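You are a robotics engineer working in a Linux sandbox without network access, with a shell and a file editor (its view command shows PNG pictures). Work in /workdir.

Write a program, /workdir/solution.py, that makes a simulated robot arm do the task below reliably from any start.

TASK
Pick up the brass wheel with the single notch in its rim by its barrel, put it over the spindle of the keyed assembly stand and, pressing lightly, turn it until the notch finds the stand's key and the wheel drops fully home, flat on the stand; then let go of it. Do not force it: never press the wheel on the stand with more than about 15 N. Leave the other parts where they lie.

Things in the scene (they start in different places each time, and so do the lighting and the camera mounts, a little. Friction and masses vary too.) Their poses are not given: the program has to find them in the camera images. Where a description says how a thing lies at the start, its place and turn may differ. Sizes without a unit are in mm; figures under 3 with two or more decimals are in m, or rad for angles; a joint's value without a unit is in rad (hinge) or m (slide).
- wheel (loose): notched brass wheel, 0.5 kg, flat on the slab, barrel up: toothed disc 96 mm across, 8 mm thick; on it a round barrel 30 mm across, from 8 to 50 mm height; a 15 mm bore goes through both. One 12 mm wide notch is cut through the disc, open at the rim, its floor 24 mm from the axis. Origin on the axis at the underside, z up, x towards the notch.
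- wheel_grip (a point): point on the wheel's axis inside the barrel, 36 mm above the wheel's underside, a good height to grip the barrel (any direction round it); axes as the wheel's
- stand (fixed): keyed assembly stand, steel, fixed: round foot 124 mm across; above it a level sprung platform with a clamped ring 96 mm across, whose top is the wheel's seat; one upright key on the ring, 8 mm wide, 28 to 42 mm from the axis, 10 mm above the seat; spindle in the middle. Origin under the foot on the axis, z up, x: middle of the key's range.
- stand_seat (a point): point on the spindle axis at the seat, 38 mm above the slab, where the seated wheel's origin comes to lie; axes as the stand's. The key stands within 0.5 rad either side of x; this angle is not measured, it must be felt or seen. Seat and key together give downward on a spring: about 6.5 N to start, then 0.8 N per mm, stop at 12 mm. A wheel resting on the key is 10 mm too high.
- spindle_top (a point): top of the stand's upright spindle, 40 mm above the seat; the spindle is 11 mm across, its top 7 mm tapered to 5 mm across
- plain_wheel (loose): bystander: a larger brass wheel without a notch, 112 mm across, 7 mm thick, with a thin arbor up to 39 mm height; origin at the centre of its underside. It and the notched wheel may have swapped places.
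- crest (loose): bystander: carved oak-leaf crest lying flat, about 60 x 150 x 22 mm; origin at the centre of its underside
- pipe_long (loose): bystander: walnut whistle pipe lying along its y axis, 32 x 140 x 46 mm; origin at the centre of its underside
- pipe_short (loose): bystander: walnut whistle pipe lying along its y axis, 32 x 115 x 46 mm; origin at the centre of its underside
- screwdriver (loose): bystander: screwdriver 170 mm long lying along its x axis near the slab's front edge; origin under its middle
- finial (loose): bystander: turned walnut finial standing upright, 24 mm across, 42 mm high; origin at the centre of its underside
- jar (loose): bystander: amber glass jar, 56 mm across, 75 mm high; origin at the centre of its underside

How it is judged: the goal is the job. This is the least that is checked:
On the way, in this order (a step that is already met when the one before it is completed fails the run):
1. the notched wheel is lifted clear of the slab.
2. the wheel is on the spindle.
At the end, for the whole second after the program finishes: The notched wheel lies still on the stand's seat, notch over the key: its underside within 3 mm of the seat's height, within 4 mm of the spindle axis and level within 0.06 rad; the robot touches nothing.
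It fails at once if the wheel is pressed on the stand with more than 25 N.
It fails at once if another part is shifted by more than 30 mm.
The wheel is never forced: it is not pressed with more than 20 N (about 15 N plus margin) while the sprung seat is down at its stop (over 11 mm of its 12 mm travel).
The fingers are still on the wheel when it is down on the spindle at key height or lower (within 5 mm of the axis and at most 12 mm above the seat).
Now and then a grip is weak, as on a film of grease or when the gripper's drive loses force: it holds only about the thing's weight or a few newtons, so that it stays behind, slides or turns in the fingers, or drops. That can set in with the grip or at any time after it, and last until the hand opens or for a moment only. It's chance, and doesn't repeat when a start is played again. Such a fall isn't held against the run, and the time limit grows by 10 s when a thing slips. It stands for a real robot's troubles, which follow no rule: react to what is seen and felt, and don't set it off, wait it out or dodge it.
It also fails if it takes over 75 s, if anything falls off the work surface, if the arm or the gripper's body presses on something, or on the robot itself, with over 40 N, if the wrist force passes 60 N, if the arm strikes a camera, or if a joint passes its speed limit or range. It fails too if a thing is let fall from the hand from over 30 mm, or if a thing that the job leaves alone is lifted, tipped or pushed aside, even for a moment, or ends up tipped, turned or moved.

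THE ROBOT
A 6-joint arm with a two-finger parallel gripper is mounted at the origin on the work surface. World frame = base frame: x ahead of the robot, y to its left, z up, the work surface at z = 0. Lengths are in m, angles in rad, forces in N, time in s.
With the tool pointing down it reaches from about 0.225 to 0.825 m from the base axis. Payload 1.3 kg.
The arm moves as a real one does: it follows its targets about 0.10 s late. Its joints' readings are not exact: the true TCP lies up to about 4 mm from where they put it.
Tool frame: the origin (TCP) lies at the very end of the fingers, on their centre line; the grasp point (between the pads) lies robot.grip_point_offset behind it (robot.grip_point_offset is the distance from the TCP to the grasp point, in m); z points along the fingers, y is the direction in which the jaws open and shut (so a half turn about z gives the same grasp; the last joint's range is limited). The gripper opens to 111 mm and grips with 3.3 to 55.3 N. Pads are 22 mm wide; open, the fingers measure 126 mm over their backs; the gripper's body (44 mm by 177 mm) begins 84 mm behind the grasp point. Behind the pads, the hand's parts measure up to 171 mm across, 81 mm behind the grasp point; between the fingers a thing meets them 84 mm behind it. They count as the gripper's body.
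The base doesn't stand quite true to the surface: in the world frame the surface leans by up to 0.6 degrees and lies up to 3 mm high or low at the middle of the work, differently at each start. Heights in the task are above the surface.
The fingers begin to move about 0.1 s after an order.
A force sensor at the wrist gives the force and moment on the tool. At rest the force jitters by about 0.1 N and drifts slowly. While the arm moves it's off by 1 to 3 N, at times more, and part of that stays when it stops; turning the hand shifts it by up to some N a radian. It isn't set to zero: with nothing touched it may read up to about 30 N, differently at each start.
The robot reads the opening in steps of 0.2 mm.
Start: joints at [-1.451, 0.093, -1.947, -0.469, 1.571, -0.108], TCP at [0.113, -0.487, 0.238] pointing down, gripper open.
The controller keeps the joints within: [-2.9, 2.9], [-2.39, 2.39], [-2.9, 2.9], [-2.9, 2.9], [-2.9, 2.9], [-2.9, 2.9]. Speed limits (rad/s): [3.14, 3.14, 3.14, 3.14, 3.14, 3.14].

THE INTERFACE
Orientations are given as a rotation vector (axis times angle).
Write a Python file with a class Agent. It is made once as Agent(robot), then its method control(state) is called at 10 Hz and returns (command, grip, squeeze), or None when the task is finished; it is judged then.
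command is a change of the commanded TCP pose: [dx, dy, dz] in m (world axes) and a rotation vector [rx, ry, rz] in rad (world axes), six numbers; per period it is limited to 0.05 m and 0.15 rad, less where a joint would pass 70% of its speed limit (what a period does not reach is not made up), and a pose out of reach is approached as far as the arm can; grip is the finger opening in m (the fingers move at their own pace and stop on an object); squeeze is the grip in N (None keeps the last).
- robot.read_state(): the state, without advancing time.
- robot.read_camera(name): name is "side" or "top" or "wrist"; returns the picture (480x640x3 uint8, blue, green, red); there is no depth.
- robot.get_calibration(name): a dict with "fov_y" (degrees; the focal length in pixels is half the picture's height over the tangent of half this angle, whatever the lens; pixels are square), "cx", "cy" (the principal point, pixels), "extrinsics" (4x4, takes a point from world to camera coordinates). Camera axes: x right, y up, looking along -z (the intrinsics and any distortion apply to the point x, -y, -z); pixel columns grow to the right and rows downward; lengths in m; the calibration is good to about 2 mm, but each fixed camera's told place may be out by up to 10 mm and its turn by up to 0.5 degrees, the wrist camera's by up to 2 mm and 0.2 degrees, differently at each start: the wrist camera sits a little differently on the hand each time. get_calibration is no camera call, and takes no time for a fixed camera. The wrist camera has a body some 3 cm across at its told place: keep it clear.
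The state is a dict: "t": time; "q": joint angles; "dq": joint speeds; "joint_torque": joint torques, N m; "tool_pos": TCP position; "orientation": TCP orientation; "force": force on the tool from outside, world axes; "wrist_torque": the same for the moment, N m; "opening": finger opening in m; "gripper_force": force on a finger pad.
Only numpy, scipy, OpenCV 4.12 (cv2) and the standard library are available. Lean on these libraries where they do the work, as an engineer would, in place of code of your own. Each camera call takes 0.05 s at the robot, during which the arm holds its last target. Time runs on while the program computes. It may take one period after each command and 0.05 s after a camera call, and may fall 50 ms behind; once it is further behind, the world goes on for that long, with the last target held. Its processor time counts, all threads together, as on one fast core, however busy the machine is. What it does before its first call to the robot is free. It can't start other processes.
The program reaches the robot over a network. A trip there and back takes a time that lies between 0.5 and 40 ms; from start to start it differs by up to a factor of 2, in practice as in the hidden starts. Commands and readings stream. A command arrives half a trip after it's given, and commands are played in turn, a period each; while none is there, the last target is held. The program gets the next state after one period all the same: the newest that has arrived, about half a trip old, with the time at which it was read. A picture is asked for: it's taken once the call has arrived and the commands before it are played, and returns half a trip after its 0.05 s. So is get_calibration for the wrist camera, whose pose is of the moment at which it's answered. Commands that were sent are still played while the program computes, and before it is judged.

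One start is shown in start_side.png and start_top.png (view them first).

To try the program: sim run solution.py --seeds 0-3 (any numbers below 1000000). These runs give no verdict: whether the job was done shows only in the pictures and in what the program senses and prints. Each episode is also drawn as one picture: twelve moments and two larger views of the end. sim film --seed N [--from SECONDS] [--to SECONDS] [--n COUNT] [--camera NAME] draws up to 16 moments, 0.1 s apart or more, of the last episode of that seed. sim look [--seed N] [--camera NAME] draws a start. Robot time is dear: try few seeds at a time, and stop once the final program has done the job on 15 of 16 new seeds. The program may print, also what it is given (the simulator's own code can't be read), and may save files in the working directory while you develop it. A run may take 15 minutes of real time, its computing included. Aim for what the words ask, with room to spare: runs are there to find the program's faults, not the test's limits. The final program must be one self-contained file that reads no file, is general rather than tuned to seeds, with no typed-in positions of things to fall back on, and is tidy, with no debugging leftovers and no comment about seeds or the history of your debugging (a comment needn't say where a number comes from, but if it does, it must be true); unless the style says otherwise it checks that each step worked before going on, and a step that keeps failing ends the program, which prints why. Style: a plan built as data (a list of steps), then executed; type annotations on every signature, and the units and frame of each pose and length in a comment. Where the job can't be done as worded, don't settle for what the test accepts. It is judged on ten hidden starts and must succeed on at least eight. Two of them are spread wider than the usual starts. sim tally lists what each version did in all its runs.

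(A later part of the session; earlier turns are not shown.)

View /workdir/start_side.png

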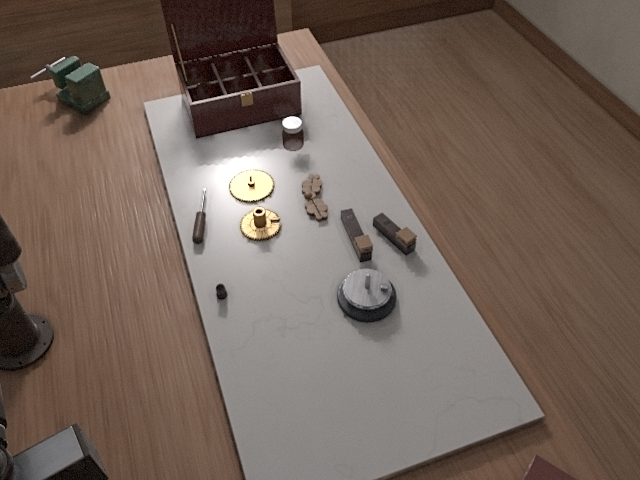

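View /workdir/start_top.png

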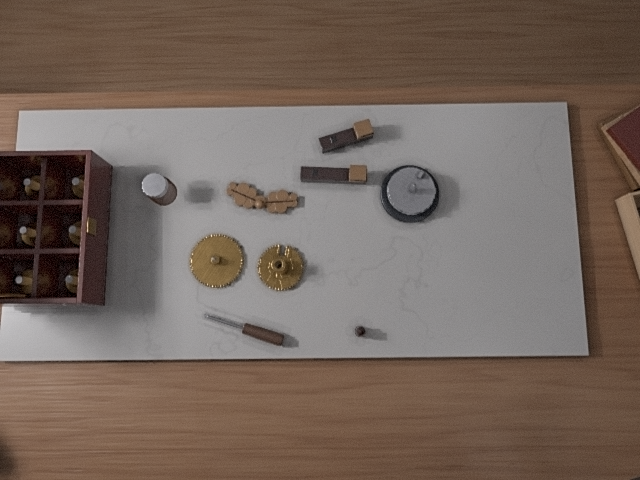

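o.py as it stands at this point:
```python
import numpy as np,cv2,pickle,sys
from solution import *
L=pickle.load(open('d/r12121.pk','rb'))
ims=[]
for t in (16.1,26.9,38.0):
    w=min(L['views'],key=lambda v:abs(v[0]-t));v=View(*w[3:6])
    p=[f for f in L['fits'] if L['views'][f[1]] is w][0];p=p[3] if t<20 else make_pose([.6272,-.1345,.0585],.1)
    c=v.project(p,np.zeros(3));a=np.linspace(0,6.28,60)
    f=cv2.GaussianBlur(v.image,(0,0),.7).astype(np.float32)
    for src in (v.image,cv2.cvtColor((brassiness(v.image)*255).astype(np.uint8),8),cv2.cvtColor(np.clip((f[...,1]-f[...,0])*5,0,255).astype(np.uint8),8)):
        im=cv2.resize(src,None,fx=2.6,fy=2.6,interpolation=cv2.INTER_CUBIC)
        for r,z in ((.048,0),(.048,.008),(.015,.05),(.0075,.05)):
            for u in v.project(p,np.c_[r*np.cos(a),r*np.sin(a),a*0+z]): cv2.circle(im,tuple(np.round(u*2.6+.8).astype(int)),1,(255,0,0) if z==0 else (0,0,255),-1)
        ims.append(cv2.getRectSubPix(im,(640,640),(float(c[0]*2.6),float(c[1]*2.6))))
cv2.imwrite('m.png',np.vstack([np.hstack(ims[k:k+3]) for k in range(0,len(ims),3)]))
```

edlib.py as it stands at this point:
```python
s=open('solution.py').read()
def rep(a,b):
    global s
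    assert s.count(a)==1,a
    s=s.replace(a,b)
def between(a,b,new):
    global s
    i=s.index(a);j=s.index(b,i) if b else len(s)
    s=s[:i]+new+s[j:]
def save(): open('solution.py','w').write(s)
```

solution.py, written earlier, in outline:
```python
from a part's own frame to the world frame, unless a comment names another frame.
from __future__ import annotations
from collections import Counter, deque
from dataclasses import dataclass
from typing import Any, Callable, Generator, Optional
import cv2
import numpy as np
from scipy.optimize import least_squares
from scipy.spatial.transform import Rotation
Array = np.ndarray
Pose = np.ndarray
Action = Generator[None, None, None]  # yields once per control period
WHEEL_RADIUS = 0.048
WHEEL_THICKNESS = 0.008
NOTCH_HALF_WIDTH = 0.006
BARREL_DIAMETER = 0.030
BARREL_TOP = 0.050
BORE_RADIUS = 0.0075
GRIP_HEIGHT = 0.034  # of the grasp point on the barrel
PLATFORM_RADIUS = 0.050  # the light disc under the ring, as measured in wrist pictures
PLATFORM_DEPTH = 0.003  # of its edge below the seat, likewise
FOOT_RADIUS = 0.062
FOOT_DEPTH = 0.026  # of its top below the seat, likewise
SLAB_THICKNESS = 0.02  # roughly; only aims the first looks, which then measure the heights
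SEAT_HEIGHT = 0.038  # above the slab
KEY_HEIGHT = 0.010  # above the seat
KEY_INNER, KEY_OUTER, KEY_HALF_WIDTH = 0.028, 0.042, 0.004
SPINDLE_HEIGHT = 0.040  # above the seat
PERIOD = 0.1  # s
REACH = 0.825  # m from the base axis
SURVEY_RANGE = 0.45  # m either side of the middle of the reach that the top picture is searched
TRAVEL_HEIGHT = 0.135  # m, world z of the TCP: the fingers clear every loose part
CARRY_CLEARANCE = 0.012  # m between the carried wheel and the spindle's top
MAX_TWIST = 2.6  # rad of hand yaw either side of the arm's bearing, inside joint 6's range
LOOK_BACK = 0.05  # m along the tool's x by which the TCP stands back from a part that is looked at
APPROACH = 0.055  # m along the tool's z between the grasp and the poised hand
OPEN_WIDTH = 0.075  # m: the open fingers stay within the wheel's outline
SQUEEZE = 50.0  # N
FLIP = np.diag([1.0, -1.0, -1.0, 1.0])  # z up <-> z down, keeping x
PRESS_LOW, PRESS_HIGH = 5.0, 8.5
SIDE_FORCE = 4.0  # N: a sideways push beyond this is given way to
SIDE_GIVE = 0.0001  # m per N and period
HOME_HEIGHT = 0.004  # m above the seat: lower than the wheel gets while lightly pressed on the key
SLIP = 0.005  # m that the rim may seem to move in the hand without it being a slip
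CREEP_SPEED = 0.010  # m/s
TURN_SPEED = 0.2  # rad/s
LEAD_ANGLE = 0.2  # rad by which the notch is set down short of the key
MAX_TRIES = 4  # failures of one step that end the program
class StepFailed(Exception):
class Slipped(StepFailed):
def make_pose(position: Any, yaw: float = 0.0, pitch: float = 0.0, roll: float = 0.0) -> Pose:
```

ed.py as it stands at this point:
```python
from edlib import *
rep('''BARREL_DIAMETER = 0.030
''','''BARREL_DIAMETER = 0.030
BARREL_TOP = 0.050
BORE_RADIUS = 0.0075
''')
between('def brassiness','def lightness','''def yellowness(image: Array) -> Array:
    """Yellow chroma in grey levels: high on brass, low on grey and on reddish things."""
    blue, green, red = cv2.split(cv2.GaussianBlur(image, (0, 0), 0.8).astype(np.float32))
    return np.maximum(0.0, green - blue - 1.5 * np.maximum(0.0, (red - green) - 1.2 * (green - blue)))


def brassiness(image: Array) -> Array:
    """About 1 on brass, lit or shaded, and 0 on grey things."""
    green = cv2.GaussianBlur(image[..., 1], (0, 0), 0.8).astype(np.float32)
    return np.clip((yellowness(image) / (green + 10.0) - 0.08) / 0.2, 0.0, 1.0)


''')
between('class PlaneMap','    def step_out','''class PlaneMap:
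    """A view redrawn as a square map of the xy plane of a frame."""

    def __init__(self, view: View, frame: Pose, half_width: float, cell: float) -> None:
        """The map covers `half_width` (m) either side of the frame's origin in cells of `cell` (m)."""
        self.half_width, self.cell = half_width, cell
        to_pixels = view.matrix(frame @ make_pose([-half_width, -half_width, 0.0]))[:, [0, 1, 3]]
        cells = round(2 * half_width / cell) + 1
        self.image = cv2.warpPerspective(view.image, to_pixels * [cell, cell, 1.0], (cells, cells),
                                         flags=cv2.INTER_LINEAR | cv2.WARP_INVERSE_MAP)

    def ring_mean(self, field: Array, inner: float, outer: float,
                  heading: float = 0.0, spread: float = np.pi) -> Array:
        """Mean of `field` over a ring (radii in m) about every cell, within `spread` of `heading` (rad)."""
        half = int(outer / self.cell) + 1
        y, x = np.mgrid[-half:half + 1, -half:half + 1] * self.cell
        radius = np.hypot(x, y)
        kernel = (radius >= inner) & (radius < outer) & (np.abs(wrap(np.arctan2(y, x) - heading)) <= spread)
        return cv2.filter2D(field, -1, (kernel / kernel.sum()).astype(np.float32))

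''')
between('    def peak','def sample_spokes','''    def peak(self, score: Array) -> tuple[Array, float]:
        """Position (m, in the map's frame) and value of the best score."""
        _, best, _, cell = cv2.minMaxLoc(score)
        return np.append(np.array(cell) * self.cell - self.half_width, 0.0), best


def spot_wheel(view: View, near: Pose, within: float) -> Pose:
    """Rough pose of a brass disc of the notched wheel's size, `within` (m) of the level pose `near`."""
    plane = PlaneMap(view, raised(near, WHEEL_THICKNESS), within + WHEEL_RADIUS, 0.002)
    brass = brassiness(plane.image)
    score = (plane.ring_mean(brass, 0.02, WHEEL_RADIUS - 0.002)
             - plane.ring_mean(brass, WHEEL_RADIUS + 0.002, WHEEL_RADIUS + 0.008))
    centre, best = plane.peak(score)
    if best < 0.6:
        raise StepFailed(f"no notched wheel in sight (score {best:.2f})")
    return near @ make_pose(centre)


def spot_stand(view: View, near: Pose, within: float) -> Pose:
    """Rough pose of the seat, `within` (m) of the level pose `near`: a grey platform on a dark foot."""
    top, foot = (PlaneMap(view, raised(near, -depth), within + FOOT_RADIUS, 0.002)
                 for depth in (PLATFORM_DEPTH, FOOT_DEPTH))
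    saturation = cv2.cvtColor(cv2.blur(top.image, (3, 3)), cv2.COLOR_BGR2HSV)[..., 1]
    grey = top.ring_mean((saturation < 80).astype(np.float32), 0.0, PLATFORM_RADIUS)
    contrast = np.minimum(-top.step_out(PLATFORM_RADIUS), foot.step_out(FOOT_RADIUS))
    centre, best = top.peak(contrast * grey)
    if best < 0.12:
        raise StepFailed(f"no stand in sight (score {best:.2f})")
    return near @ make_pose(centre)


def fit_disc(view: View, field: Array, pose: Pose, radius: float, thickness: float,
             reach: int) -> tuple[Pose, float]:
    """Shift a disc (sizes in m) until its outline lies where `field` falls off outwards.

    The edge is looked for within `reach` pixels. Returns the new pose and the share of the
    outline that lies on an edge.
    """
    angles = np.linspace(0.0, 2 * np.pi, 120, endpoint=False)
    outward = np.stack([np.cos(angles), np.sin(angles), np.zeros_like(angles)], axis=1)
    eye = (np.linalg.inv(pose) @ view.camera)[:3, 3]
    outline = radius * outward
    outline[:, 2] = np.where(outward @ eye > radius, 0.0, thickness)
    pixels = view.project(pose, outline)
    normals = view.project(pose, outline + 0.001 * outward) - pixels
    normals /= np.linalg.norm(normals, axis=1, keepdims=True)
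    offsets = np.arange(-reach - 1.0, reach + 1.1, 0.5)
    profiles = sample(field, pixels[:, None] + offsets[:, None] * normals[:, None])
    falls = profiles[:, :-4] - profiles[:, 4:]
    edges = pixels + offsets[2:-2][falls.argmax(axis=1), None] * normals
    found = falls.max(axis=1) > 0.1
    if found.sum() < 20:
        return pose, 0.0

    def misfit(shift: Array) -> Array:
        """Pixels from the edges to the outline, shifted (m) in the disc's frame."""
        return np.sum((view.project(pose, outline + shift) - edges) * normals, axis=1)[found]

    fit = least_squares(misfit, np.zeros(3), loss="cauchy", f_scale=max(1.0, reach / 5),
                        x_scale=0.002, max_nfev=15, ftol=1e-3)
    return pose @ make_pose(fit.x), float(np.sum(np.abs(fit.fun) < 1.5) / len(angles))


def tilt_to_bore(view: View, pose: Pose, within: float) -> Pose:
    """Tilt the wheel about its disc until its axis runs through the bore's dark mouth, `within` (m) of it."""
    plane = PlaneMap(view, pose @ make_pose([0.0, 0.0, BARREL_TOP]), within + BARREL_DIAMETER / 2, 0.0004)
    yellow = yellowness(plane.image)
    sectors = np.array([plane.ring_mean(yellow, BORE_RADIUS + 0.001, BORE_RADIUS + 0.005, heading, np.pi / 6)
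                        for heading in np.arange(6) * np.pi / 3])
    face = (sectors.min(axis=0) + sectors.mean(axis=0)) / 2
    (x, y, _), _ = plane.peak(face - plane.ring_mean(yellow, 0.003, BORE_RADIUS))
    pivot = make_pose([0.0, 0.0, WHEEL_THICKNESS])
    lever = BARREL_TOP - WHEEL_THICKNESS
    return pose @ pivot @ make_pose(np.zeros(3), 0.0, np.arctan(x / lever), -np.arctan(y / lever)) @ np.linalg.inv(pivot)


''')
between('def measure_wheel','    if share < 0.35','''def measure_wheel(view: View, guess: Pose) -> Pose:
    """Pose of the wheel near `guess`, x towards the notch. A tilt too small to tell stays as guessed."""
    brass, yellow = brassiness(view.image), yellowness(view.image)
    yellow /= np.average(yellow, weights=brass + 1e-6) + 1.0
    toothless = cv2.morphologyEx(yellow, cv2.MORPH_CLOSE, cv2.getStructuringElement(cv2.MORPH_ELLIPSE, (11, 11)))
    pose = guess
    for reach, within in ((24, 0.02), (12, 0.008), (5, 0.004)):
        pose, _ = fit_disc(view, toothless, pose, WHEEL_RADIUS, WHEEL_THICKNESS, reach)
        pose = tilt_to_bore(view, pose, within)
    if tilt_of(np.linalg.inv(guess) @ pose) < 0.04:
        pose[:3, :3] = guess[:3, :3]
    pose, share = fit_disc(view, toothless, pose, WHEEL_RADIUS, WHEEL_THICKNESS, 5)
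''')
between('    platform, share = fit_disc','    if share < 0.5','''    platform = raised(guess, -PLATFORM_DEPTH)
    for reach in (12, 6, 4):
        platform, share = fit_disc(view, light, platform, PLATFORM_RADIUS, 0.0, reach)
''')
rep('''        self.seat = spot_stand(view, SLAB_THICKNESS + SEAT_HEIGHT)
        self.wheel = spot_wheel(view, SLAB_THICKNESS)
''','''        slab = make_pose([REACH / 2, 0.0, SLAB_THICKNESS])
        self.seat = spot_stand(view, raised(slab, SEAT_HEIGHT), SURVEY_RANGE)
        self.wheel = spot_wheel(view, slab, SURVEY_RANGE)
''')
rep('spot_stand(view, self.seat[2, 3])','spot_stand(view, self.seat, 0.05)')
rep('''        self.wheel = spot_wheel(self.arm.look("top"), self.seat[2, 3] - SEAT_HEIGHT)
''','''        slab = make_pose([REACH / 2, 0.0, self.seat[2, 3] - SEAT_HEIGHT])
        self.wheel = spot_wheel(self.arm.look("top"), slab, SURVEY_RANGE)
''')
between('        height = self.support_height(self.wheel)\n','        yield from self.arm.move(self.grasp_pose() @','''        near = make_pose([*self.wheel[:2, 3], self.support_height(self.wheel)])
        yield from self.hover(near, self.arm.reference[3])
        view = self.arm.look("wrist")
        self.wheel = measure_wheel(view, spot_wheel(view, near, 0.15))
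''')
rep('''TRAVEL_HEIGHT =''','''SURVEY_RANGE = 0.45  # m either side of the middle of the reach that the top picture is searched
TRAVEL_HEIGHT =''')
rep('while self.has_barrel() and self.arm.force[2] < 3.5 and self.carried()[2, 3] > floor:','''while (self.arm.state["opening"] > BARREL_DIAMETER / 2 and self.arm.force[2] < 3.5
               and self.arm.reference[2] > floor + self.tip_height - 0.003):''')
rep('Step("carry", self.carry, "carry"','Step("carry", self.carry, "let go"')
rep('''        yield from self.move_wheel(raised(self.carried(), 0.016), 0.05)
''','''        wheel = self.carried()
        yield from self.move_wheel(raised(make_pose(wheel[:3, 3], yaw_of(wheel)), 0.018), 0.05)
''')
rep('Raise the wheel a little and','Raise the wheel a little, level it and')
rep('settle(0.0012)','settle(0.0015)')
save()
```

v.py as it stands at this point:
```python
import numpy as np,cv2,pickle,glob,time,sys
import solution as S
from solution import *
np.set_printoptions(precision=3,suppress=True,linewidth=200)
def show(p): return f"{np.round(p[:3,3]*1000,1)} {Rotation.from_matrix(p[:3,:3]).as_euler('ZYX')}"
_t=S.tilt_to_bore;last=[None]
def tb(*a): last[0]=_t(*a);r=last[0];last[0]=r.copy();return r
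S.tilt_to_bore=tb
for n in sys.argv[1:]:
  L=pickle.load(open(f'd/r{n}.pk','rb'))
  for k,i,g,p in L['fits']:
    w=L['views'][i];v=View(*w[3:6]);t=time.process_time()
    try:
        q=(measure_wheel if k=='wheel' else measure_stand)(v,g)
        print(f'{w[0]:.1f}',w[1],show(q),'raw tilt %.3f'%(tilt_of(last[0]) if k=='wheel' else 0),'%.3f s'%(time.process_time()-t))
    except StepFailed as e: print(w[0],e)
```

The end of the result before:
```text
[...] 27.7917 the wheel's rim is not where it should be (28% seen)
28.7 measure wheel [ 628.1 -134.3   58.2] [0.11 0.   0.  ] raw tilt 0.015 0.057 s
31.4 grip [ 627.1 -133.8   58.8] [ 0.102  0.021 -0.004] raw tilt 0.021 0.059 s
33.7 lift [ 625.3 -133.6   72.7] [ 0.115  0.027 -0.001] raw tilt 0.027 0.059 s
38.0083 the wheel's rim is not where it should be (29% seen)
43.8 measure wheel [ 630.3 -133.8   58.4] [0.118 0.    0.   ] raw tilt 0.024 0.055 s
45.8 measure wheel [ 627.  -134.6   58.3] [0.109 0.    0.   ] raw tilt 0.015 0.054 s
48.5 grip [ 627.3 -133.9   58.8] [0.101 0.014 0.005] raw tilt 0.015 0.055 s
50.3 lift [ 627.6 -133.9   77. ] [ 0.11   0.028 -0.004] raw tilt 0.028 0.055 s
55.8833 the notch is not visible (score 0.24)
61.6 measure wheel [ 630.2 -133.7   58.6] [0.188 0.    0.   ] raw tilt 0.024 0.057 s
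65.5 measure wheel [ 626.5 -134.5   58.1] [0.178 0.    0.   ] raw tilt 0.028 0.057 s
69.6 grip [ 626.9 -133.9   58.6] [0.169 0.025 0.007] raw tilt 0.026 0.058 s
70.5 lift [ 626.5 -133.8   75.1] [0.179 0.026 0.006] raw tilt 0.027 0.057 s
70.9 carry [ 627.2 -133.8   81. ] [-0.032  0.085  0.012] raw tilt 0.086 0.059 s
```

```bash
cd /workdir; cat > o.py <<'E'
import numpy as np,cv2,pickle,sys
from solution import *
L=pickle.load(open('d/r12121.pk','rb'))
ims=[]
for t in (8.4,9.8,12.5,27.8,38.0,55.9):
    w=min(L['views'],key=lambda v:abs(v[0]-t));v=View(*w[3:6])
    f=[f for f in L['fits'] if L['views'][f[1]] is w][0];p=f[3] if t<20 else make_pose([.6282,-.1345,.0585],.1)
    print(t,f[2][:3,3])
    pl=PlaneMap(v,raised(p,.05),.035,.0004);y=yellowness(pl.image)
    sec=np.array([pl.ring_mean(y,.0085,.0125,h,np.pi/6) for h in np.arange(6)*np.pi/3])
    inn=pl.ring_mean(y,.003,.0075)
    g=lambda x:cv2.cvtColor(np.clip(x,0,255).astype(np.uint8),8)
    ims.append(np.hstack([pl.image,g(y*4),g(((sec.min(0)+sec.mean(0))/2-inn)*8+100),g((sec.min(0)-inn)*8+100)]))
cv2.imwrite('m.png',cv2.resize(np.vstack(ims),None,fx=1.7,fy=1.7))
E
python3 o.py
```

View /workdir/m.png

```text
8.4 [0.472      0.162      0.01979851]
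9.8 [0.47257904 0.16155947 0.01877594]
12.5 [0.4714202  0.1595056  0.02049104]
27.8 [ 0.628      -0.136       0.05779851]
38.0 [0.522      0.008      0.05779851]
55.9 [0.522      0.008      0.05779851]
```

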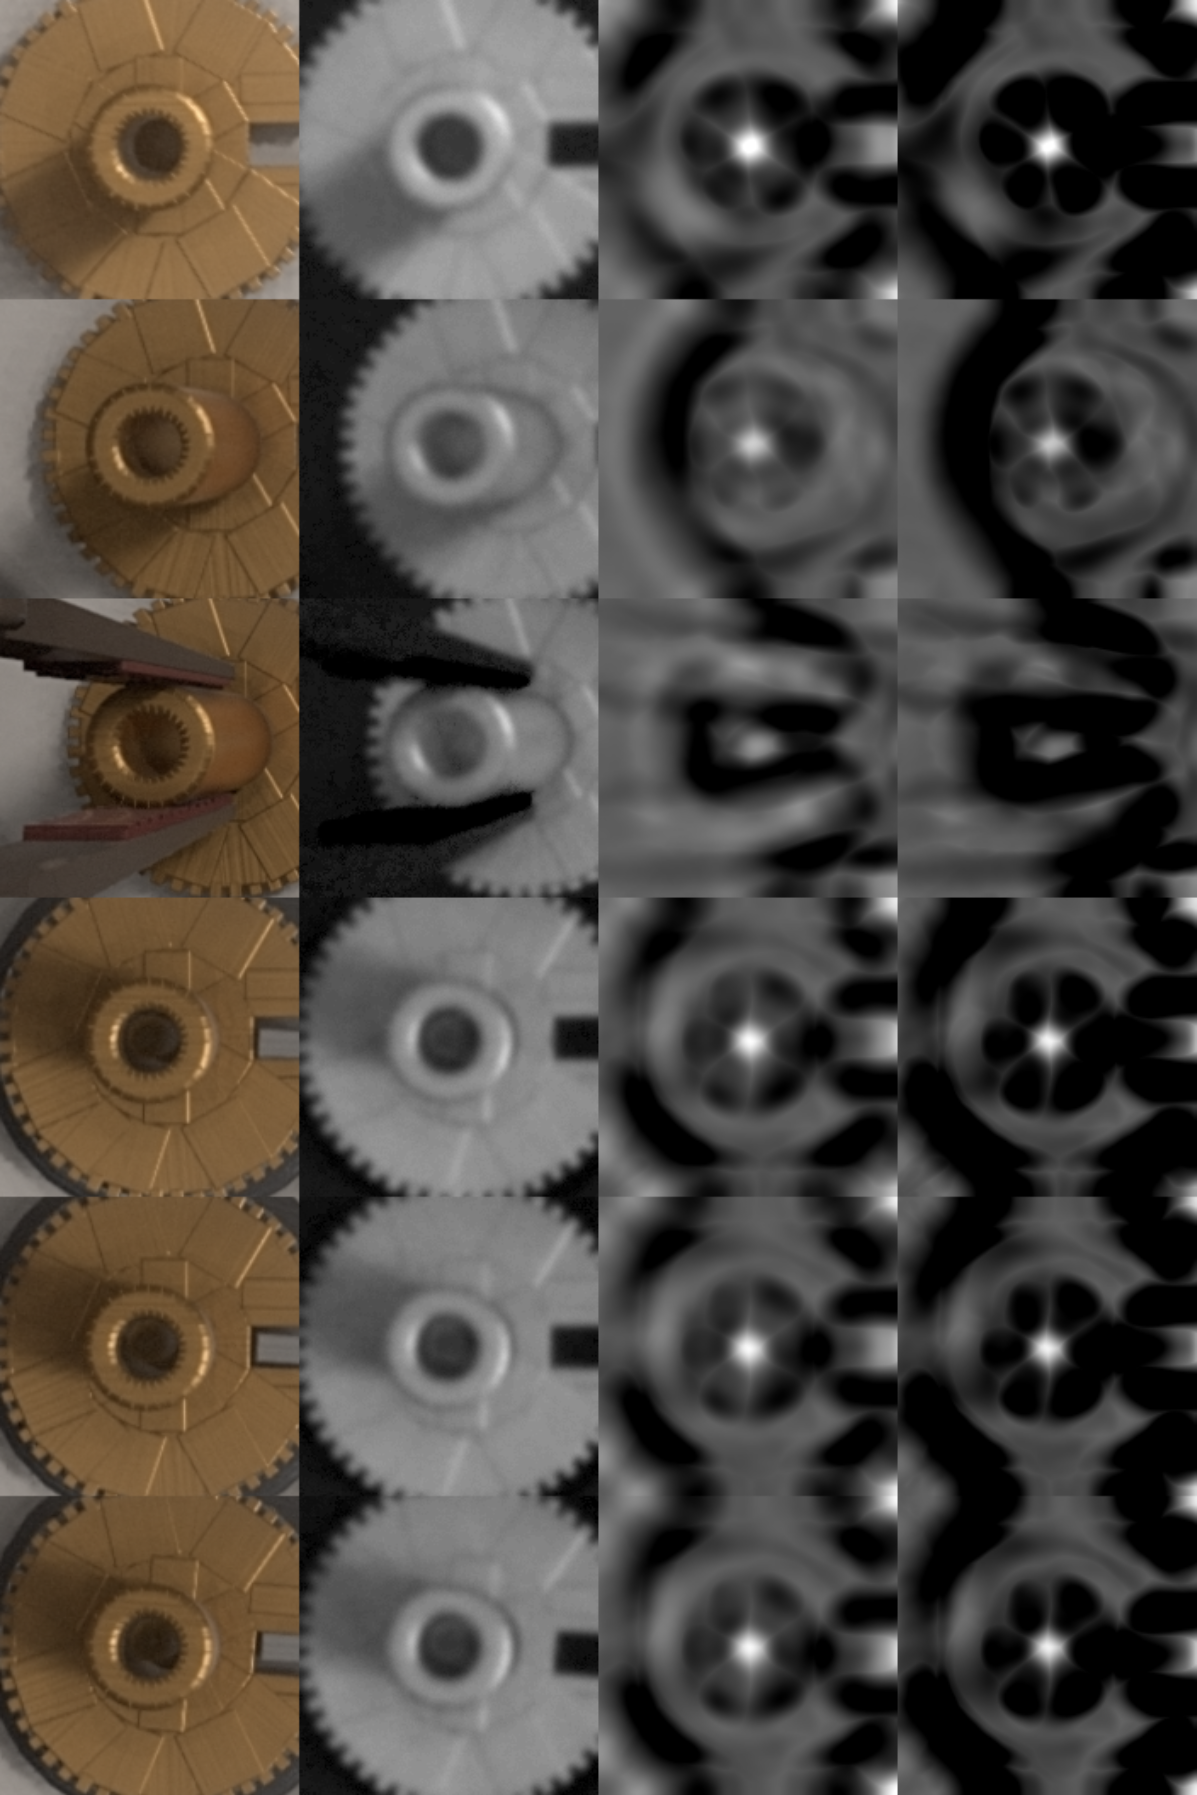

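```bash
cd /workdir; cat > ed.py <<'E'
from edlib import *
between('    def peak','def spot_wheel','''    def peak(self, score: Array, within: float) -> tuple[Array, float]:
        """Position (m, in the map's frame) and value of the best score `within` (m) of the origin."""
        allowed = np.hypot(*(np.indices(score.shape) * self.cell - self.half_width)) <= within
        _, best, _, cell = cv2.minMaxLoc(score, allowed.astype(np.uint8))
        return np.append(np.array(cell) * self.cell - self.half_width, 0.0), best


''')
rep('plane.peak(score)','plane.peak(score, within)')
rep('top.peak(contrast * grey)','top.peak(contrast * grey, within)')
rep('within + WHEEL_RADIUS, 0.002','within + WHEEL_RADIUS + 0.01, 0.002')
rep('within + FOOT_RADIUS, 0.002','within + FOOT_RADIUS + 0.01, 0.002')
between('    yellow = yellowness(plane.image)','    pivot =','''    light = lightness(plane.image)
    steps = [plane.ring_mean(light, BORE_RADIUS + 0.0005, BORE_RADIUS + 0.004, heading, np.pi / 8)
             - plane.ring_mean(light, BORE_RADIUS - 0.003, BORE_RADIUS, heading, np.pi / 8)
             for heading in np.arange(8) * np.pi / 4]
    on_brass = plane.ring_mean(brassiness(plane.image), BORE_RADIUS, BORE_RADIUS + 0.005) ** 2
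    (x, y, _), _ = plane.peak(np.tanh(np.array(steps) / 0.4).mean(axis=0) * on_brass, within)
''')
rep('spot_wheel(view, near, 0.15)','spot_wheel(view, near, 0.04 if self.over_stand(near) else 0.15)')
rep('SURVEY_RANGE = 0.45  # m either side of the middle of the reach that the top picture is searched','SURVEY_RANGE = 0.5  # m about the middle of the reach within which the top picture is searched')
save()
E
python3 ed.py
python3 - <<'E'
s=open('v.py').read()
s=s.replace("for n in sys","""_p=PlaneMap.peak;mar=[0]
def pk(s,x,w):
    r=_p(s,x,w)
    if w==.02:
        y=x.copy();cv2.circle(y,tuple(np.round((r[0][:2]+s.half_width)/s.cell).astype(int)),12,-9,-1);mar[0]='bore %.2f/%.2f'%(r[1],_p(s,y,w)[1])
    return r
PlaneMap.peak=pk
for n in sys""").replace("'%.3f s'","mar[0],'%.3f s'")
open('v.py','w').write(s)
E
python3 v.py 12121
```

```text
5.1 measure stand [ 627.  -135.    57.9] [0.157 0.    0.   ] raw tilt 0.000 0 0.094 s
6.3 measure stand [ 626.5 -134.8   57.8] [ 0.157  0.    -0.   ] raw tilt 0.000 0 0.040 s
8.4 measure wheel [472.9 161.8  20. ] [0.795 0.    0.   ] raw tilt 0.015 bore 0.87/0.41 0.099 s
9.8 measure wheel [471.5 159.3  19.9] [0.79 0.   0.  ] raw tilt 0.024 bore 0.81/0.32 0.097 s
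12.5 grip [471.3 159.7  21.5] [ 0.793 -0.001  0.001] raw tilt 0.028 bore 0.80/0.40 0.097 s
13.8 lift [472.9 160.6  39.6] [ 0.786 -0.004 -0.002] raw tilt 0.023 bore 0.80/0.36 0.095 s
16.1 carry [ 625.4 -139.1  113. ] [-0.048 -0.002 -0.009] raw tilt 0.013 bore 0.86/0.49 0.095 s
26.9 check [ 628.2 -134.9   59.1] [0.11 0.   0.  ] raw tilt 0.015 bore 0.96/0.47 0.107 s
27.8 measure wheel [ 628.3 -135.8   59. ] [0.109 0.    0.   ] raw tilt 0.007 bore 0.91/0.48 0.103 s
28.7 measure wheel [ 628.1 -134.3   58.4] [0.111 0.    0.   ] raw tilt 0.007 bore 0.96/0.48 0.103 s
31.4 grip [ 627.1 -133.8   58.7] [ 0.103  0.021 -0.004] raw tilt 0.021 bore 0.96/0.49 0.100 s
33.7 lift [ 625.4 -133.7   72.6] [ 0.114  0.027 -0.011] raw tilt 0.029 bore 0.90/0.45 0.093 s
38.0083 the wheel's rim is not where it should be (20% seen)
43.8 measure wheel [ 630.3 -133.8   58.3] [0.117 0.    0.   ] raw tilt 0.007 bore 0.87/0.39 0.094 s
45.8 measure wheel [ 627.1 -134.6   58.7] [0.109 0.    0.   ] raw tilt 0.015 bore 0.96/0.52 0.093 s
48.5 grip [ 627.2 -133.9   58.8] [0.102 0.013 0.005] raw tilt 0.014 bore 0.96/0.50 0.094 s
50.3 lift [ 627.6 -133.9   76.9] [ 0.108  0.028 -0.013] raw tilt 0.031 bore 0.93/0.57 0.097 s
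55.8833 the wheel's rim is not where it should be (33% seen)
61.6 measure wheel [ 630.2 -133.6   58.6] [0.186 0.    0.   ] raw tilt 0.015 bore 0.87/0.40 0.097 s
65.5 measure wheel [ 626.4 -134.4   58.2] [0.177 0.    0.   ] raw tilt 0.024 bore 0.95/0.56 0.094 s
69.6 grip [ 626.9 -133.9   58.6] [0.169 0.025 0.007] raw tilt 0.026 bore 0.95/0.53 0.092 s
70.5 lift [ 626.5 -133.8   75. ] [ 0.178  0.026 -0.003] raw tilt 0.026 bore 0.91/0.57 0.091 s
70.9 carry [ 627.3 -133.8   81.1] [-0.033  0.085  0.003] raw tilt 0.085 bore 0.91/0.53 0.092 s
```

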